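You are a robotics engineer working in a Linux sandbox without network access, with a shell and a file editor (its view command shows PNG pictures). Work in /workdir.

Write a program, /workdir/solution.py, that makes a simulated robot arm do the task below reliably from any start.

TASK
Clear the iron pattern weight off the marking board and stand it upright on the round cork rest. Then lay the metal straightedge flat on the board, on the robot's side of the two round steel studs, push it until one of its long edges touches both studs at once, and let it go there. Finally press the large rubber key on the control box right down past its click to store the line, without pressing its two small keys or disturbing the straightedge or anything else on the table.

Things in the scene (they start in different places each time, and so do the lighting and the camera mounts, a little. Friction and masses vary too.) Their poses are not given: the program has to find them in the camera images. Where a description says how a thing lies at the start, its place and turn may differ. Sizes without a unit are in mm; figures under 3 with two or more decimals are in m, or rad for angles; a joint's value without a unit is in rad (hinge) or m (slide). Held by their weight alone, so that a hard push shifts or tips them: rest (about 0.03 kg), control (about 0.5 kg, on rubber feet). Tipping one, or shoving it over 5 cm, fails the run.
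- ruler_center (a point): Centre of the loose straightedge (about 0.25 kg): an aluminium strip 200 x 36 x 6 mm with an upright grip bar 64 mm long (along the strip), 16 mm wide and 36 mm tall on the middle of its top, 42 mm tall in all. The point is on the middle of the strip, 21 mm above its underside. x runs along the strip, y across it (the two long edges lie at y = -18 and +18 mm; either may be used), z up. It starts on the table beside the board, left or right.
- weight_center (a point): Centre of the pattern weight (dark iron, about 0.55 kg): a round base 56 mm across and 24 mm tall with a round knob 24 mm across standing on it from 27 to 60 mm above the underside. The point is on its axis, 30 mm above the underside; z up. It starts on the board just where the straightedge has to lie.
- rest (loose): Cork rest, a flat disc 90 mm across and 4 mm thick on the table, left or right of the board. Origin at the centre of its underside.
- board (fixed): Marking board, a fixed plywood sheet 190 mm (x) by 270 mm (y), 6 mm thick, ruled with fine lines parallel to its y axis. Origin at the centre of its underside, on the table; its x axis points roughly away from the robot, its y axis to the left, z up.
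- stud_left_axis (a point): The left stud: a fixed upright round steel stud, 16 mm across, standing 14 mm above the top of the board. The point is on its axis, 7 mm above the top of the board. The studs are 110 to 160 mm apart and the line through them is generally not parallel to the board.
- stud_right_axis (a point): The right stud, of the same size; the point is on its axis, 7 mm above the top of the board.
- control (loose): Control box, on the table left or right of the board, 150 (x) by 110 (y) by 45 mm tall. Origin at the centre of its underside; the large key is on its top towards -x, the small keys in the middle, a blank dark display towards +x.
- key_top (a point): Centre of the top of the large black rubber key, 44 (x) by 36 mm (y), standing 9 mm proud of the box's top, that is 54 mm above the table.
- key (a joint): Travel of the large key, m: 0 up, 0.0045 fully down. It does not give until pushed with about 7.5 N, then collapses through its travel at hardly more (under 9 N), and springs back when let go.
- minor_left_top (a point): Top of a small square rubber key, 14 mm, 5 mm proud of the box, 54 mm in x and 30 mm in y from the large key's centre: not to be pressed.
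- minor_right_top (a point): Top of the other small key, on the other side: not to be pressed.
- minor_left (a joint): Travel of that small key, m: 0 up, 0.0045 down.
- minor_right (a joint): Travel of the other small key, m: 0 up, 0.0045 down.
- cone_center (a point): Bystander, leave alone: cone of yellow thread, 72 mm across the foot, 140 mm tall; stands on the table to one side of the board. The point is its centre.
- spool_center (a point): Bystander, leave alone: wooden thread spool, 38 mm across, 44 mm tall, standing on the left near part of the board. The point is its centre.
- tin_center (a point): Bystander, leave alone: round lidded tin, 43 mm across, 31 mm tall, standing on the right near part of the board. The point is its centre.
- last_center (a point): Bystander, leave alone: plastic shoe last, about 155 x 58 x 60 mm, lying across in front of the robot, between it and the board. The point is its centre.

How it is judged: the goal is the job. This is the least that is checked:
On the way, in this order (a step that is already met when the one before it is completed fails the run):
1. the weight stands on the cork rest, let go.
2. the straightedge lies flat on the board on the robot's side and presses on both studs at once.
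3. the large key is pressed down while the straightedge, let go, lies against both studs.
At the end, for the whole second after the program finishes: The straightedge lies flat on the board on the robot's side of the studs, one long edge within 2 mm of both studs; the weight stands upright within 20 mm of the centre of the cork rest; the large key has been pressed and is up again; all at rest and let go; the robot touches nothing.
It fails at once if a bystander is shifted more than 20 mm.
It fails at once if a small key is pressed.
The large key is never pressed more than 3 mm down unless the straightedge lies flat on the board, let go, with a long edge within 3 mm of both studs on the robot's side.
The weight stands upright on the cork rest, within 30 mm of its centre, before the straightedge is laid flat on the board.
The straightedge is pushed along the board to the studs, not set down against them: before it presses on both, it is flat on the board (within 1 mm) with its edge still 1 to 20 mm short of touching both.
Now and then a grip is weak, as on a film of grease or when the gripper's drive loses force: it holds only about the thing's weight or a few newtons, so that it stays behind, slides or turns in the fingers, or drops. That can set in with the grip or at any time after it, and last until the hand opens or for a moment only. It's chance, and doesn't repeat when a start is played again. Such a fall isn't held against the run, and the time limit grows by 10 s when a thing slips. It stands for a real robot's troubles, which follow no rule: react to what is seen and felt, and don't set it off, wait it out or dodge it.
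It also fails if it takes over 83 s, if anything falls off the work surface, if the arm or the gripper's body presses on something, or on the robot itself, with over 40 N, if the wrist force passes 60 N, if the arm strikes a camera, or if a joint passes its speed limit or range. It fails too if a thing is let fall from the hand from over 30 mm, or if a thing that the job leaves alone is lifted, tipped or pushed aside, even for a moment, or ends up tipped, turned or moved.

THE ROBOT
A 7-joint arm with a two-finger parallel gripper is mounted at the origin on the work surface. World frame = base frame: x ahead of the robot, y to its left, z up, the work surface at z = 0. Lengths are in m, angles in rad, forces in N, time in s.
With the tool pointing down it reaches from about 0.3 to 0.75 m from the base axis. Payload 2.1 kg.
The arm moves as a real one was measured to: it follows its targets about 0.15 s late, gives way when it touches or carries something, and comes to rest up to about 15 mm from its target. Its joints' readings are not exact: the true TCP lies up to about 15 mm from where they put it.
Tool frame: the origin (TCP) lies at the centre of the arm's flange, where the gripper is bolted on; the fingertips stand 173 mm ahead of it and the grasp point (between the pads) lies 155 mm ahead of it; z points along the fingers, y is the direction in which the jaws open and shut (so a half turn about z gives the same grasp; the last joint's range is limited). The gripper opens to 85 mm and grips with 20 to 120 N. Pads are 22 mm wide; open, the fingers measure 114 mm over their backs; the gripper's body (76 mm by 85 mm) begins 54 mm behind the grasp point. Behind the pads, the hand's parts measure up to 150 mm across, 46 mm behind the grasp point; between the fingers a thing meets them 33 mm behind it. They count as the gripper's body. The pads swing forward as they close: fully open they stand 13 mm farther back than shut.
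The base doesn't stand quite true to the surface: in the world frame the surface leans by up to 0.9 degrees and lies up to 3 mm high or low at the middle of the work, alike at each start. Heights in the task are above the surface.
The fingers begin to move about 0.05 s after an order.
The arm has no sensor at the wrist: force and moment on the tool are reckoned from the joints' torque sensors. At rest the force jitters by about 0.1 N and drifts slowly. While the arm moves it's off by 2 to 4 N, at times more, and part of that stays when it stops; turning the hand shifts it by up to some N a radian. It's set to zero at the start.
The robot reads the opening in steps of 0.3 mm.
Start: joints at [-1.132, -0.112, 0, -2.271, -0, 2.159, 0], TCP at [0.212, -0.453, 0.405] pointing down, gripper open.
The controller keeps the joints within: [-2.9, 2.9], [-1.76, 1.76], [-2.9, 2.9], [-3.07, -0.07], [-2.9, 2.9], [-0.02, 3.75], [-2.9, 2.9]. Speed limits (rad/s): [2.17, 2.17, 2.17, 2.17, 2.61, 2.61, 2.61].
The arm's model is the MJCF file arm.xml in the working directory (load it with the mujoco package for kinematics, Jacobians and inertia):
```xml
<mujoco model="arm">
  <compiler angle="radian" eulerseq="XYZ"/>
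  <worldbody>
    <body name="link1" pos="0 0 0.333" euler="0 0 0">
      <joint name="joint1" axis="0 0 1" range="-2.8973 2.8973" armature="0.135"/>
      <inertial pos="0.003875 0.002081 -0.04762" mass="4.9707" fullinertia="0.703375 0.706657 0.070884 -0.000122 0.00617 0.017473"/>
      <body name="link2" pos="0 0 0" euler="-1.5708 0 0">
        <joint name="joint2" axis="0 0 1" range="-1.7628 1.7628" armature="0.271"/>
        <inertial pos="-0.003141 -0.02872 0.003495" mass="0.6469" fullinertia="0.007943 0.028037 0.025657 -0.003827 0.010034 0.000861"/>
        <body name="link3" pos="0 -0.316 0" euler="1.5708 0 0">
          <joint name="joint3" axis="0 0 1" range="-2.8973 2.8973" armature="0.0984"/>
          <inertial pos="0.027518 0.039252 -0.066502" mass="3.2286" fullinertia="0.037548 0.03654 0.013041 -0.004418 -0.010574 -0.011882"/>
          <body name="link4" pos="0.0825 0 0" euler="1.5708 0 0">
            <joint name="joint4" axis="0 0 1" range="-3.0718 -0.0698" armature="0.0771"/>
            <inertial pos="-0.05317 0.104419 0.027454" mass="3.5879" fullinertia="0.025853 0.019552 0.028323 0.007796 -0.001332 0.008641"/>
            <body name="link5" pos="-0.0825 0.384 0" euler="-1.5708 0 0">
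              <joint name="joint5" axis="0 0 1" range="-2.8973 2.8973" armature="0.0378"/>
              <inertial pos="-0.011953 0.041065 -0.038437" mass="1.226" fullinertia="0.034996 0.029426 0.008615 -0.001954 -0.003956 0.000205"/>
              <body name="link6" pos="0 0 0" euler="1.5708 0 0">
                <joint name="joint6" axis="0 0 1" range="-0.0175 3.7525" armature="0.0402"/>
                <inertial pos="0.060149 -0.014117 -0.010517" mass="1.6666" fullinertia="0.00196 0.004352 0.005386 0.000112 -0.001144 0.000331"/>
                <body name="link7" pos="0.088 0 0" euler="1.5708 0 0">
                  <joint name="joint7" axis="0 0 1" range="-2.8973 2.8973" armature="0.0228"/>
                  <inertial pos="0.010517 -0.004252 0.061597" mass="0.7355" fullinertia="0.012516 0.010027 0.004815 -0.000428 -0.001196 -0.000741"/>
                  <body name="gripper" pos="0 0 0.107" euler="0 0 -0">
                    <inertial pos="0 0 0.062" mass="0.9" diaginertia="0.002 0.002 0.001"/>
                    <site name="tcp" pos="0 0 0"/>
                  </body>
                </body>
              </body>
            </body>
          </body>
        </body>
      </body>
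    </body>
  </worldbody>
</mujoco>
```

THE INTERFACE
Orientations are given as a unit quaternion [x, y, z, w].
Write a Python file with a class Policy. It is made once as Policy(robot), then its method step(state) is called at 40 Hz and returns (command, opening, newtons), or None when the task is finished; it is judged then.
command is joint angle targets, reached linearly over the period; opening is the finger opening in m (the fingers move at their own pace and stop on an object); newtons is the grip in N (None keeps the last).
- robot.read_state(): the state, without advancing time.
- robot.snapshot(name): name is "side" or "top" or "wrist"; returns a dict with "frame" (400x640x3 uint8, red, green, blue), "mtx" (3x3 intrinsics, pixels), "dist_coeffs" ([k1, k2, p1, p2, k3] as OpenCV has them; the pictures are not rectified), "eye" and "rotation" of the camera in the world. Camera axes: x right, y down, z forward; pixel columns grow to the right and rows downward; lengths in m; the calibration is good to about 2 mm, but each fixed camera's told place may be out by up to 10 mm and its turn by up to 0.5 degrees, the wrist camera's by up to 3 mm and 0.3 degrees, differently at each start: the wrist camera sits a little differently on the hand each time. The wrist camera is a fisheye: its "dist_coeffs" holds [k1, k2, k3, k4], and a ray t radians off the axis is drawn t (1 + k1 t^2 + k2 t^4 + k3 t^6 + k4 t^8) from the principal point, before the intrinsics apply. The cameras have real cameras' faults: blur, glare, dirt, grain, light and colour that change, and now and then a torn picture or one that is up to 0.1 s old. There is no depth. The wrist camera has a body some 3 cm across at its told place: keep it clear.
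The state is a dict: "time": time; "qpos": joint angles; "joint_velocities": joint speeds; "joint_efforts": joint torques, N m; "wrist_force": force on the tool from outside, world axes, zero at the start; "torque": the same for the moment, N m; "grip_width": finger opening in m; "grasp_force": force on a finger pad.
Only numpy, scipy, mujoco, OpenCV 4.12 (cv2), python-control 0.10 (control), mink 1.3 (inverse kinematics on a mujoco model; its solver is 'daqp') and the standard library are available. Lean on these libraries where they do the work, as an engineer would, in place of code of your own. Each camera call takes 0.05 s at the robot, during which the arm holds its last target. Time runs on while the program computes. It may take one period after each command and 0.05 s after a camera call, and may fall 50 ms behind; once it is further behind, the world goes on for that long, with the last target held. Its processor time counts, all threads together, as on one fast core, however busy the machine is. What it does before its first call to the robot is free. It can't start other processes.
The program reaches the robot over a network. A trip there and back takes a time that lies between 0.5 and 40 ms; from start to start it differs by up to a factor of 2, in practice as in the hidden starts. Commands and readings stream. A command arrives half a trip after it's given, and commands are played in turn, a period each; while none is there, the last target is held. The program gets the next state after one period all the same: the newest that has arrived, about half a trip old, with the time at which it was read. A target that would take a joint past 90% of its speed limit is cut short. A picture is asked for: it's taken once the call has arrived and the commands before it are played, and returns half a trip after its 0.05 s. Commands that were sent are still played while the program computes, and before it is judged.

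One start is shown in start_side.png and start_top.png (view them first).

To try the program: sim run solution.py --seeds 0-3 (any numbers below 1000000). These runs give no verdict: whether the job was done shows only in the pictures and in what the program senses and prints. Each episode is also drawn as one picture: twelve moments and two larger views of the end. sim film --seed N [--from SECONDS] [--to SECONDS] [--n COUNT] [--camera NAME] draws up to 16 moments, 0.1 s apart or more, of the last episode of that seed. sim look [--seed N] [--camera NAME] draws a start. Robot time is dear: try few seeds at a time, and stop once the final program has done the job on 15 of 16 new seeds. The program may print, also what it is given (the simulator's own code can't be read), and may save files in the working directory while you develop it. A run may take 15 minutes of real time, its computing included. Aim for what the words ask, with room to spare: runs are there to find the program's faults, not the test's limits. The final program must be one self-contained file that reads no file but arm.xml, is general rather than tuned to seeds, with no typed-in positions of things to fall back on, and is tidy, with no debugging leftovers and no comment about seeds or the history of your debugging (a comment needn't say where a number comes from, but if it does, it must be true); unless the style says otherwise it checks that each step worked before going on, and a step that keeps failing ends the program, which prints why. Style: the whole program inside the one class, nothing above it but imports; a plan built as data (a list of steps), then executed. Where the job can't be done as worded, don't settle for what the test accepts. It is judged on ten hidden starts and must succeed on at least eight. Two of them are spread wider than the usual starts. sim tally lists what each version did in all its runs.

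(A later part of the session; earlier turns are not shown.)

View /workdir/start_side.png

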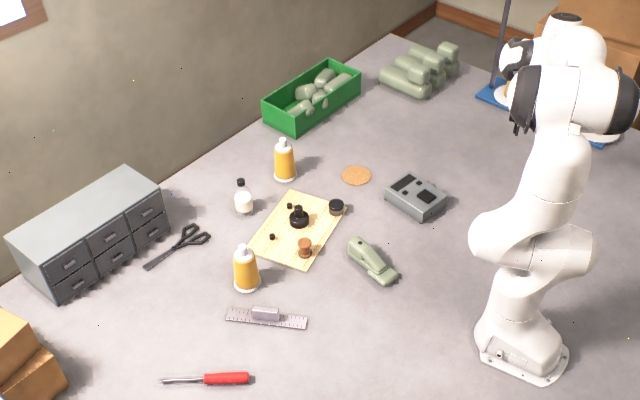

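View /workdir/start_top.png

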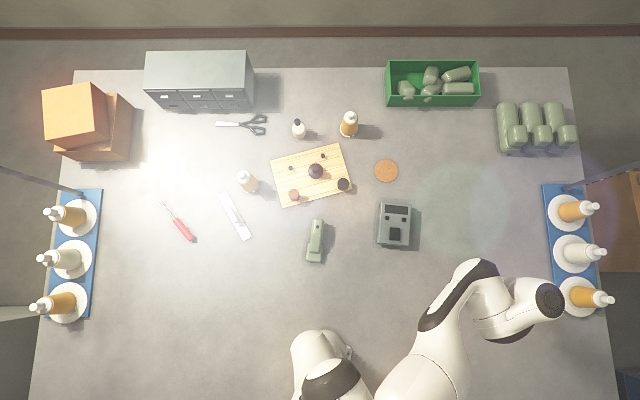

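```bash
cd /workdir; cat > solution.py <<'E'
import itertools
from collections import Counter, deque
from types import SimpleNamespace

import cv2
import mink
import mujoco
import numpy as np
from scipy import fft
from scipy.ndimage import gaussian_filter1d
from scipy.spatial.transform import Rotation


class Policy:
    """Moves the weight to the rest, pushes the straightedge to the studs, presses the key.

    A pose is (x, y, z, yaw) in the frame that the joint readings give. A thing's pose is that
    of the centre of its underside; the hand's is that of its shut fingertips, pointing down.
    Each thing is measured with the wrist camera from just above it, so that most of the error
    in the joint readings cancels. Actions are generators that yield one command per period.
    """

    class StepFailed(Exception):
        """A step's check did not pass."""

    PERIOD = 0.025
    MAX_FAILURES = 4

    # Shapes are lists of upright solids: (x, y, length, width, bottom, top).
    # A solid without a width is round, and its length is its diameter.
    SHAPES = {
        "board": [(0, 0, .190, .270, 0, .006)],
        "rest": [(0, 0, .090, None, 0, .004)],
        "weight": [(0, 0, .056, None, 0, .024), (0, 0, .024, None, .027, .060)],
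        "ruler": [(0, 0, .200, .036, 0, .006), (0, 0, .064, .016, .006, .042)],
        "stud": [(0, 0, .016, None, 0, .014)],
        "spool": [(0, 0, .038, None, 0, .044)],
        "tin": [(0, 0, .043, None, 0, .031)],
        "control": [(0, 0, .150, .110, 0, .045), (-.038, 0, .044, .036, .045, .054),
                    (.016, .030, .014, .014, .045, .050), (.016, -.030, .014, .014, .045, .050),
                    (.051, 0, .029, .086, .045, .0455)],
    }
    # How each loose thing is held: width between the pads, opening on the way down, height of
    # the fingertips over its underside, and its weight in newtons.
    GRIPS = {
        "weight": SimpleNamespace(width=.024, opening=.052, height=.031, load=5.4),
        "ruler": SimpleNamespace(width=.016, opening=.046, height=.013, load=2.5),
    }
    BOARD_TOP, REST_TOP, KEY_TOP, KEY_X = .006, .004, .054, -.038
    STUD_TO_RULER = .008 + .018    # stud axis to the straightedge's centre line when they touch
    REACH = .173                   # flange to shut fingertips
    OPEN, GRIP_FORCE = .085, 80.
    HOVER = .175                   # fingertip height that clears everything in the work area
    WORK_CENTRE, WORK_HALF = np.array([.52, 0.]), np.array([.36, .66])
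    # Part of the wrist picture that the open hand hides, in pixels.
    HAND_OUTLINE = [(0, 400), (30, 350), (110, 260), (160, 255), (195, 222), (238, 222),
                    (238, 300), (385, 300), (385, 222), (428, 222), (465, 260), (510, 265),
                    (590, 360), (600, 400)]

    # The arm's servo, fitted to a recorded move: a spring and a damper at each joint and at the
    # flange, dry friction at each joint, and a delay in periods.
    JOINT_SPRING = np.array([32., 22., 34., 8., 25., 20., 4.])
    JOINT_DAMPER = np.array([4.2, 5.5, 4.1, 2.5, 3., 1.9, .5])
    FLANGE_SPRING = np.repeat([610., 10.], 3)
    FLANGE_DAMPER = np.repeat([39., 1.35], 3)
    FRICTION = np.array([.53, .56, .55, .76, .48, .70, .29])
    DELAY = 5

    def __init__(self, robot):
        self.robot = robot
        self.model = mujoco.MjModel.from_xml_path("arm.xml")
        self.data = mujoco.MjData(self.model)
        self.ik = mink.Configuration(self.model)
        self.flange_task = mink.FrameTask("tcp", "site", 1., 1.)
        self.posture_task = mink.PostureTask(self.model, 1e-3)
        self.limits = [mink.ConfigurationLimit(self.model, min_distance_from_limits=.05)]
        self.state = None
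        self.forces = deque(maxlen=4)
        self.opening, self.load = self.OPEN, 0.
        self.poses = {}
        self.cones = []
        self.program = self.execute(self.plan())

    def step(self, state):
        self.state = state
        self.forces.append(state["wrist_force"])
        return next(self.program, None)

    # ------------------------------------------------------------------ the plan

    def plan(self):
        """The steps: (name, action, arguments, the step to go back to if it fails)."""
        return [
            ("survey", self.survey, (), "survey"),
            ("find rest", self.find, ("rest",), "survey"),
            ("measure board", self.measure_board, (), "measure board"),
            ("find weight", self.find, ("weight",), "find weight"),
            ("pick weight", self.pick, ("weight",), "find weight"),
            ("carry weight", self.carry, ("weight",), "find weight"),
            ("stand weight", self.set_down, ("weight",), "find weight"),
            ("leave weight", self.withdraw, (), "leave weight"),
            ("check weight", self.check_weight, (), "find weight"),
            ("find ruler", self.find, ("ruler",), "find ruler"),
            ("pick ruler", self.pick, ("ruler",), "find ruler"),
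            ("carry ruler", self.carry, ("ruler",), "find ruler"),
            ("lay ruler", self.set_down, ("ruler",), "find ruler"),
            ("push ruler", self.push_ruler, (), "find ruler"),
            ("leave ruler", self.withdraw, (), "leave ruler"),
            ("check ruler", self.check_ruler, (), "find ruler"),
            ("find control", self.find, ("control",), "find control"),
            ("press key", self.press_key, (), "find control"),
            ("leave key", self.withdraw, (), "leave key"),
        ]

    def execute(self, plan):
        self.start_servo()
        names = [name for name, *_ in plan]
        self.failures = Counter()
        index = 0
        while index < len(plan):
            name, action, arguments, fallback = plan[index]
            try:
                yield from action(*arguments)
                index += 1
            except self.StepFailed as why:
                self.failures[name] += 1
                print(f"{self.state['time']:.1f} s: '{name}' failed: {why}")
                yield from self.withdraw()
                if self.failures[name] >= self.MAX_FAILURES:
                    print(f"Giving up: '{name}' keeps failing: {why}")
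                    return
                index = names.index(fallback)
        print(f"{self.state['time']:.1f} s: all steps done and checked")

    def require(self, condition, why):
        if not condition:
            raise self.StepFailed(why)

    # ------------------------------------------------------------------ the steps

    def survey(self):
        """Finds the large things roughly, where the three cameras agree."""
        views = [self.look("top"), self.look("side")]
        yield from self.move([.54, .06 * self.failures["survey"], .45, 0.])
        yield from self.wait(.3)
        self.read_table(views + [self.look("wrist")])

    def measure_board(self):
        """Measures the board and what stands on it."""
        x, y, z, yaw = self.poses["board"]
        tries = self.failures["measure board"]
        yield from self.move([*self.ahead((x, y, z, yaw), .035), z + .22 + .03 * tries, yaw])
        yield from self.wait(.3)
        self.read_board(self.look("wrist"))

    def find(self, name):
        """Hovers over a thing, turned as for working on it, and measures its pose."""
        tries = self.failures[f"find {name}"]
        if tries:
            yield from self.find_again(name)
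        for _ in range(3):
            hover = self.hover_pose(name)
            yield from self.move(hover + [0, 0, .03 * tries, 0])
            yield from self.wait(.3)
            self.measure(self.look("wrist"), name)
            change = self.hover_pose(name) - hover
            if np.hypot(*change[:2]) < .03 and abs(change[3]) < .3:
                return

    def find_again(self, name):
        """Searches widely, from higher up, for a thing that is not where it was expected."""
        x, y, z, _ = self.poses[name]
        yield from self.move([x, y, z + .33, np.arctan2(y, x)])
        yield from self.wait(.3)
        views = [self.look(camera) for camera in ("wrist", "top", "side")]
        yaws = {"ruler": self.turns(0, 90), "control": self.turns(0, 180)}.get(name, [0.])
        self.poses[name], _ = self.search(views, name, (x, y, z), (.18, .18), yaws, .003)

    def pick(self, name):
        grip = self.GRIPS[name]
        hover = self.hover_pose(name)
        grasp = np.r_[hover[:2], self.poses[name][2] + grip.height, hover[3]]
        self.opening = grip.opening
        yield from self.move(grasp + [0, 0, .06, 0])
        blocked = yield from self.move(grasp, seconds=1., until=self.resisted([0, 0, -1], 12.))
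        self.require(not blocked, "the fingers met something on the way down")
        yield from self.wait(.25)
        self.opening = 0.
        yield from self.wait_for_fingers()
        self.require(abs(self.state["grip_width"] - grip.width) < .005,
                     f"the fingers shut to {self.state['grip_width'] * 1e3:.0f} mm")

    def carry(self, name):
        """Lifts the held thing no higher than it must and takes it over its goal."""
        grip = self.GRIPS[name]
        goals = self.ruler_goals() if name == "ruler" else [
            np.r_[self.poses["rest"][:2], self.poses["rest"][2] + self.REST_TOP, self.target[3]]]
        route, height, self.goal = self.plan_route(name, goals)
        route[:, 2] = height + grip.height

        def lost():
            return self.state["grip_width"] < grip.width - .005

        self.load = grip.load
        for path in ([route[0]], route[1:]):
            yield from self.move(*path, until=lost, pace=.8)
            yield from self.wait(.15)
            self.poses[name] = self.target.copy()
            self.poses[name][2] = self.surface_height(self.target)
            self.require(not lost(), "it slipped out of the fingers")

    def set_down(self, name):
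        """Lowers the held thing until it is felt to stand, and loosens the grip."""
        grip = self.GRIPS[name]
        seated = self.goal + [0, 0, grip.height, 0]
        self.poses[name] = self.goal.copy()
        early = yield from self.move(seated + [0, 0, .012, 0], pace=.6,
                                     until=self.resisted([0, 0, -1], 9.))
        if not early:
            yield from self.wait(.2)
            touched = yield from self.probe([0, 0, -1], .035, 5.)
            self.require(touched, "felt nothing underneath")
        self.require(self.state["grip_width"] > grip.width - .005, "it slipped out of the fingers")
        self.load = 0.
        yield from self.relax([0, 0, 1])
        self.opening = grip.width + .010
        yield from self.wait(.4)

    def push_ruler(self):
        """Pushes the grip bar with one pad, so that the loose straightedge turns to both studs."""
        _, towards = self.stud_line()
        level = self.goal + [0, 0, self.GRIPS["ruler"].height, 0]
        if self.target[2] > level[2] + .004:
            yield from self.move(level, pace=.5, until=self.resisted([0, 0, -1], 6.))
        yield from self.wait(.15)
        stopped = yield from self.probe(np.r_[towards, 0], .045, 7.)
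        self.require(stopped, "felt no studs")
        yield from self.wait(.3)
        self.opening = self.GRIPS["ruler"].opening
        yield from self.relax(np.r_[towards, 0], back=.005)
        self.poses["ruler"][:2] = self.target[:2]

    def check_weight(self):
        yield from self.wait(.3)
        self.measure(self.look("wrist"), "weight")
        off = np.hypot(*(self.poses["weight"] - self.poses["rest"])[:2])
        self.require(off < .013, f"it stands {off * 1e3:.0f} mm from the centre of the rest")

    def check_ruler(self):
        yield from self.wait(.3)
        gaps = self.read_gaps(self.look("wrist"))
        self.require(np.all(np.abs(gaps) < .0018), f"gaps to the studs of {(gaps * 1e3).round(1)} mm")

    def press_key(self):
        """Presses with the shut fingers and checks that the key went through its travel."""
        control = self.poses["control"]
        above = np.r_[self.ahead(control, self.KEY_X), control[2] + self.KEY_TOP + .015, control[3]]
        self.opening = 0.
        yield from self.move(above, pace=.8, until=self.resisted([0, 0, -1], 9.))
        yield from self.wait(.3)
        self.require((yield from self.probe([0, 0, -1], .04, 3.5)), "felt no key")
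        first_touch = self.hand_position()[2]
        self.require((yield from self.probe([0, 0, -1], .035, 11.)), "the key did not bottom out")
        yield from self.wait(.25)
        travel = first_touch - self.hand_position()[2]
        self.require(travel > .003, f"the key went down only {travel * 1e3:.1f} mm")

    def withdraw(self):
        """Lets go of whatever is held and rises straight up."""
        holding = self.opening == 0. and self.state["grip_width"] > .008
        if holding and self.load:
            yield from self.probe([0, 0, -1], .1, 5., speed=.03)
        self.load = 0.
        if holding or self.opening > 0.:
            self.opening = max(self.opening, self.state["grip_width"] + .02 * holding, .046)
            yield from self.wait(.3)
        x, y, z, yaw = self.target
        clear = self.surface_height(self.target) + self.HOVER
        opening_height = clear - .1

        def open_when_clear():
            if self.target[2] > opening_height:
                self.opening = self.OPEN

        yield from self.move([x, y, max(z, clear), yaw], until=open_when_clear)

    # ------------------------------------------------------------------ geometry of the job

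    @staticmethod
    def rotation(yaw):
        return np.array([[np.cos(yaw), -np.sin(yaw)], [np.sin(yaw), np.cos(yaw)]])

    @staticmethod
    def turns(yaw, degrees, step=3):
        return yaw + np.radians(np.arange(-degrees, degrees + 1, step))

    @staticmethod
    def nearest_half_turn(yaw, reference):
        return yaw - np.pi * np.round((yaw - reference) / np.pi)

    def ahead(self, pose, distance):
        return pose[:2] + self.rotation(pose[3])[:, 0] * distance

    def local(self, pose, xy):
        return (xy - pose[:2]) @ self.rotation(pose[3])

    def within(self, name, xy, margin=0.):
        """Whether points lie over a thing's footprint."""
        _, _, length, width, _, _ = self.SHAPES[name][0]
        local = self.local(self.poses[name], xy)
        if width is None:
            return np.linalg.norm(local, axis=-1) < length / 2 + margin
        return np.all(np.abs(local) < np.array([length, width]) / 2 + margin, axis=-1)

    def surface_height(self, pose):
        """Height of the board, the rest or the table under a pose."""
        if "rest" not in self.poses:
            return 0.
        if self.within("rest", pose[:2]):
            return self.poses["rest"][2] + self.REST_TOP
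        return self.poses["board"][2] + self.BOARD_TOP * self.within("board", pose[:2], .01)

    def stud_line(self):
        """The point midway between the studs, and the line's normal away from the robot."""
        left, right = (stud[:2] for stud in self.studs)
        along = (left - right) / np.linalg.norm(left - right)
        return (left + right) / 2, np.array([along[1], -along[0]])

    def hover_pose(self, name):
        x, y, z, yaw = pose = self.poses[name]
        bearing = np.arctan2(y, x)
        if name == "control":
            x, y = self.ahead(pose, self.KEY_X)
            z += .025
        elif name == "ruler":
            yaw = self.nearest_half_turn(yaw, np.clip(self.target[3], bearing - .3, bearing + .3))
        elif name == "weight":
            yaw = max(self.turns(bearing, 90, 10), key=lambda turn: min(
                self.finger_room(pose, turn), .025) - .002 * abs(turn - bearing))
        else:
            yaw = bearing
        return np.array([x, y, z + self.HOVER, yaw])

    def finger_room(self, pose, yaw):
        """Room between the fingers, opened around a pose, and the nearest tall thing."""
        fingers = pose[:2] + np.outer([-.033, .033], self.rotation(yaw)[:, 1])
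        return min(np.linalg.norm(fingers - (x, y), axis=1).min() - radius - .014
                   for x, y, radius, top in self.obstacles("weight") if top > .03)

    def obstacles(self, held):
        """Upright cylinders (x, y, radius, height over the table) around the other things."""
        found = [(*cone, .036, .140) for cone in self.cones]
        found += [(*stud[:2], .008, .020) for stud in self.studs]
        found += [(*self.poses["spool"][:2], .019, .050), (*self.poses["tin"][:2], .022, .037)]
        found += [(*self.ahead(self.poses["control"], d), .068, .054) for d in (-.035, .035)]
        if held == "ruler":
            found.append((*self.poses["weight"][:2], .028, .064))
        else:
            found += [(*self.ahead(self.poses["ruler"], d), .025, .042) for d in (-.02, .02)]
        return found

    def ruler_goals(self):
        """Poses, a half turn apart, a little short of the studs and clear of the spool and tin."""
        middle, towards = self.stud_line()
        room = min((middle - self.poses[name][:2]) @ towards - self.SHAPES[name][0][2] / 2
                   for name in ("spool", "tin")) - self.STUD_TO_RULER - .018
        centre = middle - towards * (self.STUD_TO_RULER + np.clip(room / 2, .006, .012))
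        yaw = np.arctan2(towards[1], towards[0])
        return [np.r_[centre, self.poses["board"][2] + self.BOARD_TOP, yaw + side * np.pi / 2]
                for side in (-1, 1)]

    def plan_route(self, name, goals):
        """Chooses a level curve to one of the goals that passes over as little as possible.

        Returns its control points, the height for the thing's underside, and the goal.
        """
        start = self.target.copy()
        obstacles = np.array(self.obstacles(name))
        tall = obstacles[:, 3] > .1
        offsets, radius = (np.linspace(-.085, .085, 7), .020) if name == "ruler" else ([0.], .028)
        shifts = np.linspace(-.15, .15, 7)
        shares = (.15, .5, .85) if name == "ruler" else (.5,)
        u = np.linspace(0, 1, 25)[:, None]
        best = None
        for goal, dx, dy, share in itertools.product(goals, shifts, shifts, shares):
            via = (start + goal) / 2 + [dx, dy, 0, (share - .5) * (goal[3] - start[3])]
            path = (1 - u) ** 2 * start + 2 * u * (1 - u) * via + u ** 2 * goal
            axis = np.c_[np.cos(path[:, 3]), np.sin(path[:, 3])]
            body = path[:, None, :2] + axis[:, None] * np.array(offsets)[:, None]
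            gaps = np.linalg.norm(body[:, :, None] - obstacles[:, :2], axis=-1).min(axis=1)
            gaps -= obstacles[:, 2] + radius
            hand_gaps = np.linalg.norm(path[:, None, :2] - obstacles[tall, :2], axis=-1) - .125
            cost = (np.linalg.norm(np.diff(path[:, :2], axis=0), axis=1).sum()
                    + .05 * abs(goal[3] - start[3])
                    + 15 * np.mean(np.clip(.015 - gaps, 0, .03) @ (obstacles[:, 3] / .05))
                    + 50 * np.clip(.035 - gaps[:, tall], 0, None).max(initial=0)
                    + 50 * np.clip(-hand_gaps, 0, None).max(initial=0))
            if best is None or cost < best[0]:
                best = cost, np.array([start, via, goal]), gaps.min(axis=0)
        _, route, gaps = best
        top = obstacles[gaps < .012, 3].max(initial=.016)
        if name == "ruler" and not self.within("board", start[:2]):
            top = max(top, .060)    # the shoe last may be under the route
        return route, self.poses["board"][2] + top + .014, route[2].copy()

    # ------------------------------------------------------------------ reading the scene

    def read_table(self, views):
        def free(xy):
            taken = [self.within(name, xy, .02) for name in found]
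            return ~np.any(taken, axis=0) if taken else np.ones(xy.shape[:-1], bool)

        found = []
        for name, yaws in (("board", self.turns(0, 45)), ("control", self.turns(0, 75, 5)),
                           ("rest", [0.]), ("ruler", self.turns(0, 90))):
            self.poses[name], score = self.search(views, name, (*self.WORK_CENTRE, 0.),
                                                  self.WORK_HALF - .1, yaws, .003, allowed=free)
            self.require(score > .2, f"the {name} is not in sight")
            found.append(name)
        self.cones = self.find_cones(views, free)

    def find_cones(self, views, allowed):
        """Places where the cameras see yellow at every height of a thread cone."""
        grid = self.grid(self.WORK_CENTRE + [.1, 0], self.WORK_HALF, .008)
        yellow = []
        for z in (.03, .06, .09):
            layers = []
            for view in views:
                layer, seen = self.rectify(view, view.colour, grid, z)
                tint = (layer[..., 0] - layer[..., 2]) / (layer[..., 0] + layer[..., 2] + 10)
                tint = np.clip((tint - np.median(tint[seen])) / .2, 0, 1)
                layers.append(np.where(seen, tint, .6))
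            yellow += layers
        score = cv2.blur(np.mean(yellow, axis=0), (5, 5)) * allowed(grid)
        cones = []
        while score.max() > .65:
            peak = grid[np.unravel_index(score.argmax(), score.shape)]
            near = np.linalg.norm(grid - peak, axis=-1) < .08
            cones.append(grid[near & (score > .9 * score.max())].mean(axis=0))
            score[near] = 0
        return cones

    def read_board(self, view):
        self.measure(view, "board")
        board = self.poses["board"]
        top = (*board[:2], board[2] + self.BOARD_TOP)
        taken = []

        def locate(name, region):
            def allowed(xy):
                mask = self.within("board", xy) & region(*np.moveaxis(self.local(board, xy), -1, 0))
                for centre, radius in taken:
                    mask &= np.linalg.norm(xy - centre, axis=-1) > radius + self.SHAPES[name][0][2] / 2
                return mask

            pose, score = self.search([view], name, top, (.15, .17), [0.], .0015, allowed,
                                      off_wood=name != "spool")
            self.require(score > .25, f"the {name} is not seen on the board")
            pose = self.refine(view, name, pose, "xy")
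            taken.append((pose[:2], self.SHAPES[name][0][2] / 2 - .003))
            return pose

        self.poses["weight"] = locate("weight", lambda x, y: abs(y) < .11)
        self.poses["tin"] = locate("tin", lambda x, y: (x < 0) & (y < 0))
        self.poses["spool"] = locate("spool", lambda x, y: (x < 0) & (y > 0))
        first = locate("stud", lambda x, y: (x > -.04) & (x < .088) & (abs(y) < .127))
        x0, y0 = self.local(board, first[:2])
        second = locate("stud", lambda x, y: (abs(np.hypot(x - x0, y - y0) - .135) < .031)
                        & (abs(x - x0) < .08) & (x < .088) & (abs(y) < .127))
        self.studs = sorted([first, second], key=lambda stud: -self.local(board, stud[:2])[1])

    def read_gaps(self, view):
        """Gaps between the straightedge's far edge and each stud, all measured in one picture."""
        self.measure(view, "ruler")
        ruler = self.poses["ruler"]
        _, towards = self.stud_line()
        across = self.rotation(ruler[3])[:, 1]
        across *= np.sign(across @ towards)
        gaps = []
        for stud in self.studs:
            pose, score = self.search([view], "stud", (*stud[:2], ruler[2]), (.012, .012), [0.], .001)
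            self.require(score > .2, "a stud is not in sight")
            pose = self.refine(view, "stud", pose, "xy")
            gaps.append((pose - ruler)[:2] @ across - self.STUD_TO_RULER)
        return np.array(gaps)

    def measure(self, view, name):
        """Measures a thing that lies near its expected pose in a close wrist picture."""
        pose = self.poses[name]
        is_round = self.SHAPES[name][0][3] is None
        yaws = [0.] if is_round else self.turns(pose[3], 12, 2)
        pose, score = self.search([view], name, pose[:3], (.045, .045), yaws, .002)
        self.require(score > .25, f"the {name} is not where it was expected")
        free = {"weight": "xy", "rest": "xyz"}.get(name, "xyzr")
        self.poses[name] = self.refine(view, name, pose, free)

    # ------------------------------------------------------------------ vision

    def look(self, camera):
        """The median of three pictures, which drops a torn one and some of the grain."""
        shots = [self.robot.snapshot(camera) for _ in range(3)]
        a, b, c = (shot["frame"] for shot in shots)
        frame = np.maximum(np.minimum(a, b), np.minimum(np.maximum(a, b), c))
        return self.make_view(camera, frame, shots[1])

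    def make_view(self, camera, frame, shot):
        colour = cv2.GaussianBlur(frame.astype(np.float32), (0, 0), .7)
        seen = np.zeros(frame.shape[:2], np.uint8)
        seen[4:-4, 4:-4] = 1
        if camera == "wrist":
            cv2.fillPoly(seen, [np.array(self.HAND_OUTLINE)], 0)
        return SimpleNamespace(
            colour=colour, log=np.log(colour + 5 + .2 * float(np.median(frame[::8, ::8]))),
            seen=seen, lens=cv2.fisheye if camera == "wrist" else cv2, mtx=shot["mtx"],
            dist=np.asarray(shot["dist_coeffs"], float), eye=np.asarray(shot["eye"]),
            axes=Rotation.from_quat(shot["rotation"]).as_matrix(), fields={})

    @staticmethod
    def project(view, points):
        rays = (points.reshape(-1, 1, 3) - view.eye) @ view.axes
        rays[..., 2] = np.maximum(rays[..., 2], 1e-3)
        pixels, _ = view.lens.projectPoints(rays, np.zeros(3), np.zeros(3), view.mtx, view.dist)
        return pixels.reshape(*points.shape[:-1], 2)

    @staticmethod
    def grid(centre, half, cell):
        sizes = [8 * fft.next_fast_len(int(np.ceil(h / cell / 4))) for h in half]
        axes = [c + (np.arange(n) - (n - 1) / 2) * cell for c, n in zip(centre, sizes)]
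        return np.stack(np.meshgrid(*axes, indexing="ij"), axis=-1)

    def rectify(self, view, image, grid, z):
        """The image as it falls on a level grid at height z, and where that is in sight."""
        coarse = cv2.resize(grid, None, fx=.25, fy=.25, interpolation=cv2.INTER_AREA)
        pixels = self.project(view, np.dstack([coarse, np.full(coarse.shape[:2], z)]))
        pixels = cv2.resize(pixels.astype(np.float32), grid.shape[1::-1])
        seen = cv2.remap(view.seen, pixels, None, cv2.INTER_NEAREST) > 0
        return cv2.remap(image, pixels, None, cv2.INTER_LINEAR, None, cv2.BORDER_REPLICATE), seen

    def edge_spectrum(self, view, grid, z):
        """Spectrum of the edges at height z: unit numbers whose phase is twice their direction."""
        layer, seen = self.rectify(view, view.log, grid, z)
        gradient = cv2.Sobel(layer, -1, 0, 1) + 1j * cv2.Sobel(layer, -1, 1, 0)
        doubled = (gradient * gradient) @ np.ones(3, np.float32)
        energy = np.abs(doubled)
        self.require(seen.any(), "the place is out of the camera's sight")
        floor = 6 * np.median(energy[::3, ::3]) + .02
        return fft.fft2(doubled * seen / (energy + floor))

    @staticmethod
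    def rim(solid, spacing):
        """Points along a solid's outline, and their outward normals."""
        x, y, length, width, _, _ = solid
        if width is None:
            angles = np.linspace(0, 2 * np.pi, max(24, int(np.pi * length / spacing)), endpoint=False)
            normals = np.c_[np.cos(angles), np.sin(angles)]
            return (x, y) + normals * length / 2, normals
        points, normals = [], []
        half = np.array([length, width]) / 2
        for normal in np.array([[1, 0], [-1, 0], [0, 1], [0, -1]]):
            side = half * np.abs(normal[::-1])
            count = max(3, int(2 * side.max() / spacing))
            points += [normal * half + side * (2 * (i + .5) / count - 1) for i in range(count)]
            normals += [normal] * count
        return (x, y) + np.array(points), np.array(normals, float)

    def search(self, views, name, centre, half, yaws, cell, allowed=None, off_wood=False):
        """Correlates a thing's top outlines with the views' edges. Returns (pose, score).

        The score is the share of the outlines that is seen. With off_wood, a place also has to
        differ in colour from the plywood.
        """
        shape = self.SHAPES[name]
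        margin = np.hypot(shape[0][2], shape[0][3] or 0) / 2
        grid = self.grid(centre[:2], np.add(half, min(margin + 4 * cell, .1 + .06 * (len(views) == 1))), cell)
        mask = np.all(np.abs(grid - centre[:2]) <= half, axis=-1)
        if allowed is not None:
            mask &= allowed(grid)
        mask = mask.astype(np.float32)
        if off_wood:
            layer, seen = self.rectify(views[0], views[0].colour, grid, centre[2] + shape[0][5])
            wood = layer[..., 0] - layer[..., 2]
            wood /= max(np.median(wood[seen & self.within("board", grid)]), 5.)
            mask *= 1 - .7 * np.clip(cv2.GaussianBlur(wood, (0, 0), .3 * margin / cell), 0, 1)
        levels = {}
        for solid in shape:
            levels.setdefault(round(solid[5] / .002) * .002, []).append(self.rim(solid, cell))
        levels = {z: [np.vstack(part) for part in zip(*rims)] for z, rims in levels.items()}
        count = sum(len(points) for points, _ in levels.values())
        spectra = [[self.edge_spectrum(view, grid, centre[2] + z) for z in levels] for view in views]
        # Different cameras place a thing up to about 12 mm to either side of where it is.
        slack = np.ones((2 * int(.012 / cell) + 1,) * 2, np.uint8)
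        best = None, -np.inf
        for yaw in yaws:
            templates = []
            for points, normals in levels.values():
                template = np.zeros(grid.shape[:2], np.complex64)
                cells = np.round(points @ self.rotation(yaw).T / cell).astype(int)
                np.add.at(template, tuple(cells.T), (normals @ [1, 1j] * np.exp(1j * yaw)) ** 2)
                templates.append(fft.fft2(template).conj())
            scores = [fft.ifft2(sum(s * t for s, t in zip(spectrum, templates))).real / count
                      for spectrum in spectra]
            if len(views) > 1:
                scores = [.9 * cv2.dilate(score, slack) + .1 * score for score in scores]
            score = sum(scores) / len(views) * mask
            peak = np.unravel_index(score.argmax(), score.shape)
            if score[peak] > best[1]:
                best = np.r_[grid[peak], centre[2], yaw], score[peak]
        return best

    def visible_edges(self, name, eye):
        """The level edges of a thing that an eye, given in the thing's frame, sees as outlines."""
        shape = self.SHAPES[name]
        edges = []
        for solid in shape:
            points, normals = self.rim(solid, .003)
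            facing = np.sum((eye[:2] - points) * normals, axis=1) > 0
            points = np.c_[points, np.where(facing, solid[4], solid[5])]
            clear = np.ones(len(points), bool)
            for x, y, length, width, bottom, top in (other for other in shape if other is not solid):
                for z in np.linspace(bottom, top, 6):
                    share = (z - points[:, 2:]) / (eye[2] - points[:, 2:])
                    offset = points[:, :2] + share * (eye[:2] - points[:, :2]) - (x, y)
                    inside = (np.linalg.norm(offset, axis=1) < length / 2 if width is None
                              else np.all(np.abs(offset) < (length / 2, width / 2), axis=1))
                    clear &= ~(inside & (share[:, 0] > 1e-6))
            edges.append((points[clear], normals[clear]))
        return [np.vstack(part) for part in zip(*edges)]

    def refine(self, view, name, pose, free):
        """Fits the coordinates named in free (r for yaw) so that the outlines lie on edges."""
        eye = np.r_[self.local(pose, view.eye[:2]), view.eye[2] - pose[2]]
        points, normals = self.visible_edges(name, eye)
        tangents = np.c_[-normals[:, 1], normals[:, 0], np.zeros(len(normals))]
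        size = max(self.SHAPES[name][0][2:4], key=lambda side: side or 0)
        # Height changes along the line of sight, which keeps the outline centred in the picture.
        sight = (view.eye - pose[:3]) / (view.eye[2] - pose[2])
        moves = {"x": [1, 0, 0, 0], "y": [0, 1, 0, 0], "z": [*(sight * .4 / size), 0],
                 "r": [0, 0, 0, 2 / size]}
        moves = np.array([moves[axis] for axis in free])
        trials = np.array(list(itertools.product(range(-2, 3), repeat=len(free))))
        offsets = np.arange(-60, 61) * .2

        def pixels(pose, points):
            world = np.c_[points[:, :2] @ self.rotation(pose[3]).T, points[:, 2]] + pose[:3]
            return self.project(view, world)

        for stride in (.0014, .0007, .0003, .00012):
            at = pixels(pose, points)
            along = pixels(pose, points + 1e-3 * tangents) - at
            across = along[:, ::-1] * [1, -1] / np.linalg.norm(along, axis=1, keepdims=True)
            samples = (at[:, None] + across[:, None] * offsets[:, None]).astype(np.float32)
            profiles = cv2.remap(view.colour, samples, None, cv2.INTER_CUBIC)
            seen = cv2.remap(view.seen, samples, None, cv2.INTER_NEAREST).all(axis=1)
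            self.require(seen.mean() > .4, f"too little of the {name} is in sight")
            slopes = np.linalg.norm(gaussian_filter1d(profiles, 2.5, axis=1, order=1), axis=2)
            strength = np.sqrt(slopes) * seen[:, None]
            shifts = np.array([np.sum((pixels(pose + stride * move, points) - at) * across, axis=1)
                               for move in moves])
            index = np.clip(trials @ shifts / .2 + 60, 0, 119.9)
            rows, low = np.arange(len(points)), index.astype(int)
            scores = strength[rows, low] + (index - low) * np.diff(strength)[rows, low]
            pose = pose + stride * trials[scores.sum(axis=1).argmax()] @ moves
        return pose

    # ------------------------------------------------------------------ motion

    def flange(self, qpos):
        self.data.qpos[:] = qpos
        mujoco.mj_kinematics(self.model, self.data)
        return self.data.site_xpos[0].copy(), self.data.site_xmat[0].reshape(3, 3).copy()

    def hand_position(self):
        position, axes = self.flange(self.state["qpos"])
        return position + self.REACH * axes[:, 2]

    def start_servo(self):
        qpos = np.array(self.state["qpos"])
        self.ik.update(qpos)
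        self.posture_task.set_target(qpos)
        _, axes = self.flange(qpos)
        self.target = np.r_[self.hand_position(), np.arctan2(axes[1, 0], axes[0, 0])]
        self.references = deque([self.solve(self.target)] * (self.DELAY + 2), maxlen=self.DELAY + 2)
        self.sliding, self.trim = np.zeros(7), np.zeros(7)

    def solve(self, pose):
        turn = mink.SO3.from_z_radians(pose[3]) @ mink.SO3.from_x_radians(np.pi)
        self.flange_task.set_target(
            mink.SE3.from_rotation_and_translation(turn, pose[:3] + [0, 0, self.REACH]))
        for _ in range(2):
            change = mink.solve_ik(self.ik, [self.flange_task, self.posture_task], 1., "daqp",
                                   damping=1e-6, limits=self.limits)
            self.ik.integrate_inplace(change, 1.)
        return self.ik.q

    def command(self, pose, yielding=None):
        """The command that makes the soft arm follow a pose.

        The servo's damping and friction, the arm's inertia and the load are fed forward. The
        remaining error is fed back, except along the direction in which the hand is yielding.
        """
        self.target = np.array(pose, float)
        self.references.append(self.solve(self.target))
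        references = np.array(self.references)
        speeds = np.diff(references, axis=0) / self.PERIOD
        speed, acceleration = speeds[-1], (speeds[-1] - speeds[-2]) / self.PERIOD
        self.data.qpos[:] = references[-1]
        mujoco.mj_forward(self.model, self.data)
        jacobian, inertial = np.zeros((6, 7)), np.zeros(7)
        mujoco.mj_jacSite(self.model, self.data, jacobian[:3], jacobian[3:], 0)
        mujoco.mj_mulM(self.model, self.data, inertial, acceleration)
        spring = np.diag(self.JOINT_SPRING) + jacobian.T * self.FLANGE_SPRING @ jacobian
        damper = np.diag(self.JOINT_DAMPER) + jacobian.T * self.FLANGE_DAMPER @ jacobian
        self.sliding += (np.sign(speed) - self.sliding) * np.minimum(1, np.abs(speed) * self.PERIOD / .001)
        torque = inertial + damper @ speed + self.FRICTION * self.sliding + self.load * jacobian[2]

        error = references[1] - self.state["qpos"]
        if yielding is not None:
            twist = np.r_[yielding, np.cross([0, 0, -self.REACH], yielding)] @ jacobian
            give = np.linalg.solve(spring, twist)
            error -= give * (twist @ error) / (twist @ give)
        self.trim += 2 * self.PERIOD * error / (1 + (np.abs(speeds).max() / .1) ** 2)
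        self.trim = np.clip(self.trim, -.04, .04)
        joints = references[-1] + np.linalg.solve(spring, torque) + self.trim + .3 * error
        self.yielding = yielding
        return joints, self.opening, self.GRIP_FORCE

    def wait(self, seconds):
        for _ in range(round(seconds / self.PERIOD)):
            yield self.command(self.target, self.yielding)

    def wait_for_fingers(self):
        widths = deque(maxlen=6)
        for count in range(60):
            yield self.command(self.target)
            widths.append(self.state["grip_width"])
            if count > 12 and np.ptp(widths) < .0004:
                return

    def move(self, *points, seconds=None, pace=1., until=None, yielding=None):
        """Moves smoothly to a pose, or along a Bezier curve. Brakes and returns True on until()."""
        points = np.array([self.target, *points], float)
        legs = np.diff(points, axis=0)
        distance, turn = np.linalg.norm(legs[:, :3], axis=1).sum(), np.abs(legs[:, 3]).sum()
        if distance < 1e-4 and turn < 1e-3:
            return False
        seconds = seconds or max(.4, 2.6 * np.sqrt(distance), 1.3 * np.sqrt(turn), 1.1 * turn) / pace
        phase, rate, braking = 0., 1., False
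        while phase < 1 and rate > 0:
            braking = braking or bool(until and until())
            rate -= .2 * braking
            phase = min(1., phase + max(rate, 0) * self.PERIOD / seconds)
            share = phase ** 3 * (10 - 15 * phase + 6 * phase ** 2)
            curve = points
            while len(curve) > 1:
                curve = curve[:-1] + share * np.diff(curve, axis=0)
            yield self.command(curve[0], yielding)
        return braking

    def resisted(self, direction, newtons):
        """A test for the force against a direction having risen by so much from now."""
        start = np.mean(self.forces, axis=0)
        return lambda: (start - np.mean(self.forces, axis=0)) @ direction > newtons

    def probe(self, direction, distance, newtons, speed=.016):
        """Creeps along a direction until it is resisted. Returns whether it was."""
        direction = np.array(direction, float)
        resisted = self.resisted(direction, newtons)
        for _ in range(round(distance / speed / self.PERIOD)):
            if resisted():
                return True
            yield self.command(self.target + np.r_[direction, 0] * speed * self.PERIOD, direction)
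        return False

    def relax(self, direction, back=0.):
        """Takes the target back along a direction to where the hand is, and a little more."""
        direction = np.array(direction, float)
        lag = (self.hand_position() - self.target[:3]) @ direction
        yield from self.move(self.target + np.r_[direction, 0] * (lag - back), seconds=.3,
                             yielding=direction)
        self.yielding = None
E
cat > off.py <<'E'
import pickle,glob,cv2,numpy as np,time
from solution import Policy
np.set_printoptions(precision=4,suppress=True,linewidth=150)
def draw(p,v,items):
    im=v.colour[...,::-1]; im=(255*(im/np.percentile(im,99)).clip(0,1)**.7).astype('u1'); im=cv2.resize(im,None,fx=2,fy=2,interpolation=cv2.INTER_CUBIC)
    for n,pose in items:
        eye=np.r_[p.local(pose,v.eye[:2]),v.eye[2]-pose[2]]; P,_=p.visible_edges(n,eye)
        for u in p.project(v,np.c_[P[:,:2]@p.rotation(pose[3]).T,P[:,2]]+pose[:3]): cv2.circle(im,tuple(int(a) for a in (np.clip(u,-9e3,9e3)*2+.5)*16),12,(0,0,255),-1,cv2.LINE_AA,4)
    return im
if __name__=='__main__':
  ims=[]
  for f in sorted(glob.glob('d/s*.pkl')):
    P,L=pickle.load(open(f,'rb')); p=Policy(None); V=[p.make_view(x['name'],x['frame'],x) for x in P]
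    s0=p.search
    def s(*a,**k):
        r=s0(*a,**k); print('  ',a[1],r); return r
    p.search=s
    t=time.process_time(); p.read_table([V[0],V[2],V[5]]); print(time.process_time()-t,p.cones)
    t=time.process_time()
    try: p.read_board(V[7])
    except Exception as e: print(repr(e)); continue
    print(time.process_time()-t,p.poses,p.studs)
    ims.append(draw(p,V[7],list(p.poses.items())+[('stud',s) for s in p.studs]))
  ims+=[ims[0]*0]*(4-len(ims))
  cv2.imwrite('m.png',np.vstack([np.hstack([i[:650,150:1150] for i in ims[k:k+2]]) for k in (0,2)]))
E
OMP_NUM_THREADS=1 python off.py
```

View /workdir/m.png

```text
   board (array([ 0.5065, -0.0015,  0.    , -0.2618]), np.float32(0.7347837))
   control (array([0.3355, 0.3495, 0.    , 0.1745]), np.float32(0.58803475))
   rest (array([ 0.5335, -0.2655,  0.    ,  0.    ]), np.float32(0.7435675))
   ruler (array([ 0.3595, -0.3105,  0.    , -0.1571]), np.float32(0.70550233))
0.755102895 [array([ 0.78  , -0.1023]), array([0.5951, 0.2809])]
   board (array([ 0.5235, -0.0045,  0.    , -0.2967]), np.float32(0.61080307))
   weight (array([ 0.507 , -0.0153,  0.0118,  0.    ]), np.float32(0.7751506))
   tin (array([ 0.429 , -0.0753,  0.0118,  0.    ]), np.float32(0.9013325))
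   spool (array([0.4815, 0.0897, 0.0118, 0.    ]), np.float32(0.7424208))
   stud (array([ 0.5535, -0.0813,  0.0118,  0.    ]), np.float32(0.849237))
   stud (array([0.5925, 0.0537, 0.0118, 0.    ]), np.float32(0.7997772))
0.12951815900000008 {'board': array([ 0.5227, -0.004 ,  0.0058, -0.2782]), 'control': array([0.3355, 0.3495, 0.    , 0.1745]), 'rest': array([ 0.5335, -0.2655,  0.    ,  0.    ]), 'ruler': array([ 0.3595, -0.3105,  0.    , -0.1571]), 'weight': array([ 0.5073, -0.016 ,  0.0118,  0.    ]), 'tin': array([ 0.4283, -0.0781,  0.0118,  0.    ]), 'spool': array([0.4813, 0.0921, 0.0118, 0.    ])} [array([0.5957, 0.0541, 0.0118, 0.    ]), array([ 0.5545, -0.082 ,  0.0118,  0.    ])]
   board (array([ 0.6625, -0.1425,  0.    ,  0.0524]), np.float32(0.71924156))
   control (array([ 0.5065, -0.4245,  0.    ,  0.1745]), np.float32(0.71162325))
   rest (array([0.6865, 0.1755, 0.    , 0.    ]), np.float32(0.6990509))
   ruler (array([0.5125, 0.2175, 0.    , 0.1047]), np.float32(0.7448478))
0.7532115779999999 [array([ 0.7408, -0.3852]), array([ 0.8141, -0.0562])]
   board (array([ 0.6695, -0.1315,  0.    ,  0.0524]), np.float32(0.41441962))
   weight (array([ 0.6034, -0.245 ,  0.0104,  0.    ]), np.float32(0.49162415))
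   tin (array([ 0.6214, -0.1625,  0.0104,  0.    ]), np.float32(0.31831935))
   spool (array([ 0.5959, -0.026 ,  0.0104,  0.    ]), np.float32(0.77127045))
   stud (array([ 0.6994, -0.065 ,  0.0104,  0.    ]), np.float32(0.6964123))
   stud (array([ 0.6529, -0.191 ,  0.0104,  0.    ]), np.float32(0.30958956))
StepFailed('too little of the stud is in sight')
   board (array([ 0.5905, -0.0195,  0.    , -0.2618]), np.float32(0.8384684))
   control (array([ 0.4255, -0.3105,  0.    , -0.3491]), np.float32(0.7592142))
   rest (array([0.6385, 0.2895, 0.    , 0.    ]), np.float32(0.8808775))
   ruler (array([0.4525, 0.4455, 0.    , 0.5236]), np.float32(0.77071315))
0.7453834210000001 [array([ 0.6347, -0.258 ]), array([ 0.8665, -0.101 ])]
   board (array([ 0.5935, -0.0285,  0.    , -0.2618]), np.float32(0.5460653))
   weight (array([0.5898, 0.0074, 0.0135, 0.    ]), np.float32(0.83085454))
   tin (array([ 0.5013, -0.1051,  0.0135,  0.    ]), np.float32(0.8697713))
   spool (array([0.5493, 0.0884, 0.0135, 0.    ]), np.float32(0.7907105))
   stud (array([0.6573, 0.0374, 0.0135, 0.    ]), np.float32(0.724369))
   stud (array([ 0.6033, -0.0946,  0.0135,  0.    ]), np.float32(0.38306627))
StepFailed('too little of the stud is in sight')
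   board (array([0.5215, 0.0405, 0.    , 0.2618]), np.float32(0.792826))
   control (array([0.3475, 0.3435, 0.    , 0.3491]), np.float32(0.68024904))
   rest (array([0.5335, 0.2835, 0.    , 0.    ]), np.float32(0.8873089))
   ruler (array([ 0.4135, -0.3105,  0.    ,  0.2618]), np.float32(0.60415614))
0.6585672590000002 [array([ 0.5915, -0.2739]), array([ 0.8  , -0.127])]
   board (array([0.5325, 0.0395, 0.    , 0.2967]), np.float32(0.65403533))
   weight (array([ 0.5213, -0.0059,  0.0107,  0.    ]), np.float32(0.74307394))
   tin (array([ 0.4913, -0.0779,  0.0107,  0.    ]), np.float32(0.79613435))
   spool (array([0.4343, 0.1096, 0.0107, 0.    ]), np.float32(0.6413552))
   stud (array([ 0.5903, -0.0119,  0.0107,  0.    ]), np.float32(0.6425444))
   stud (array([0.5513, 0.1126, 0.0107, 0.    ]), np.float32(0.5627207))
0.11564687899999981 {'board': array([0.531 , 0.0383, 0.0047, 0.2841]), 'control': array([0.3475, 0.3435, 0.    , 0.3491]), 'rest': array([0.5335, 0.2835, 0.    , 0.    ]), 'ruler': array([ 0.4135, -0.3105,  0.    ,  0.2618]), 'weight': array([ 0.5206, -0.0058,  0.0107,  0.    ]), 'tin': array([ 0.4902, -0.08  ,  0.0107,  0.    ]), 'spool': array([0.4371, 0.1068, 0.0107, 0.    ])} [array([0.5498, 0.112 , 0.0107, 0.    ]), array([ 0.5893, -0.0129,  0.0107,  0.    ])]
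```

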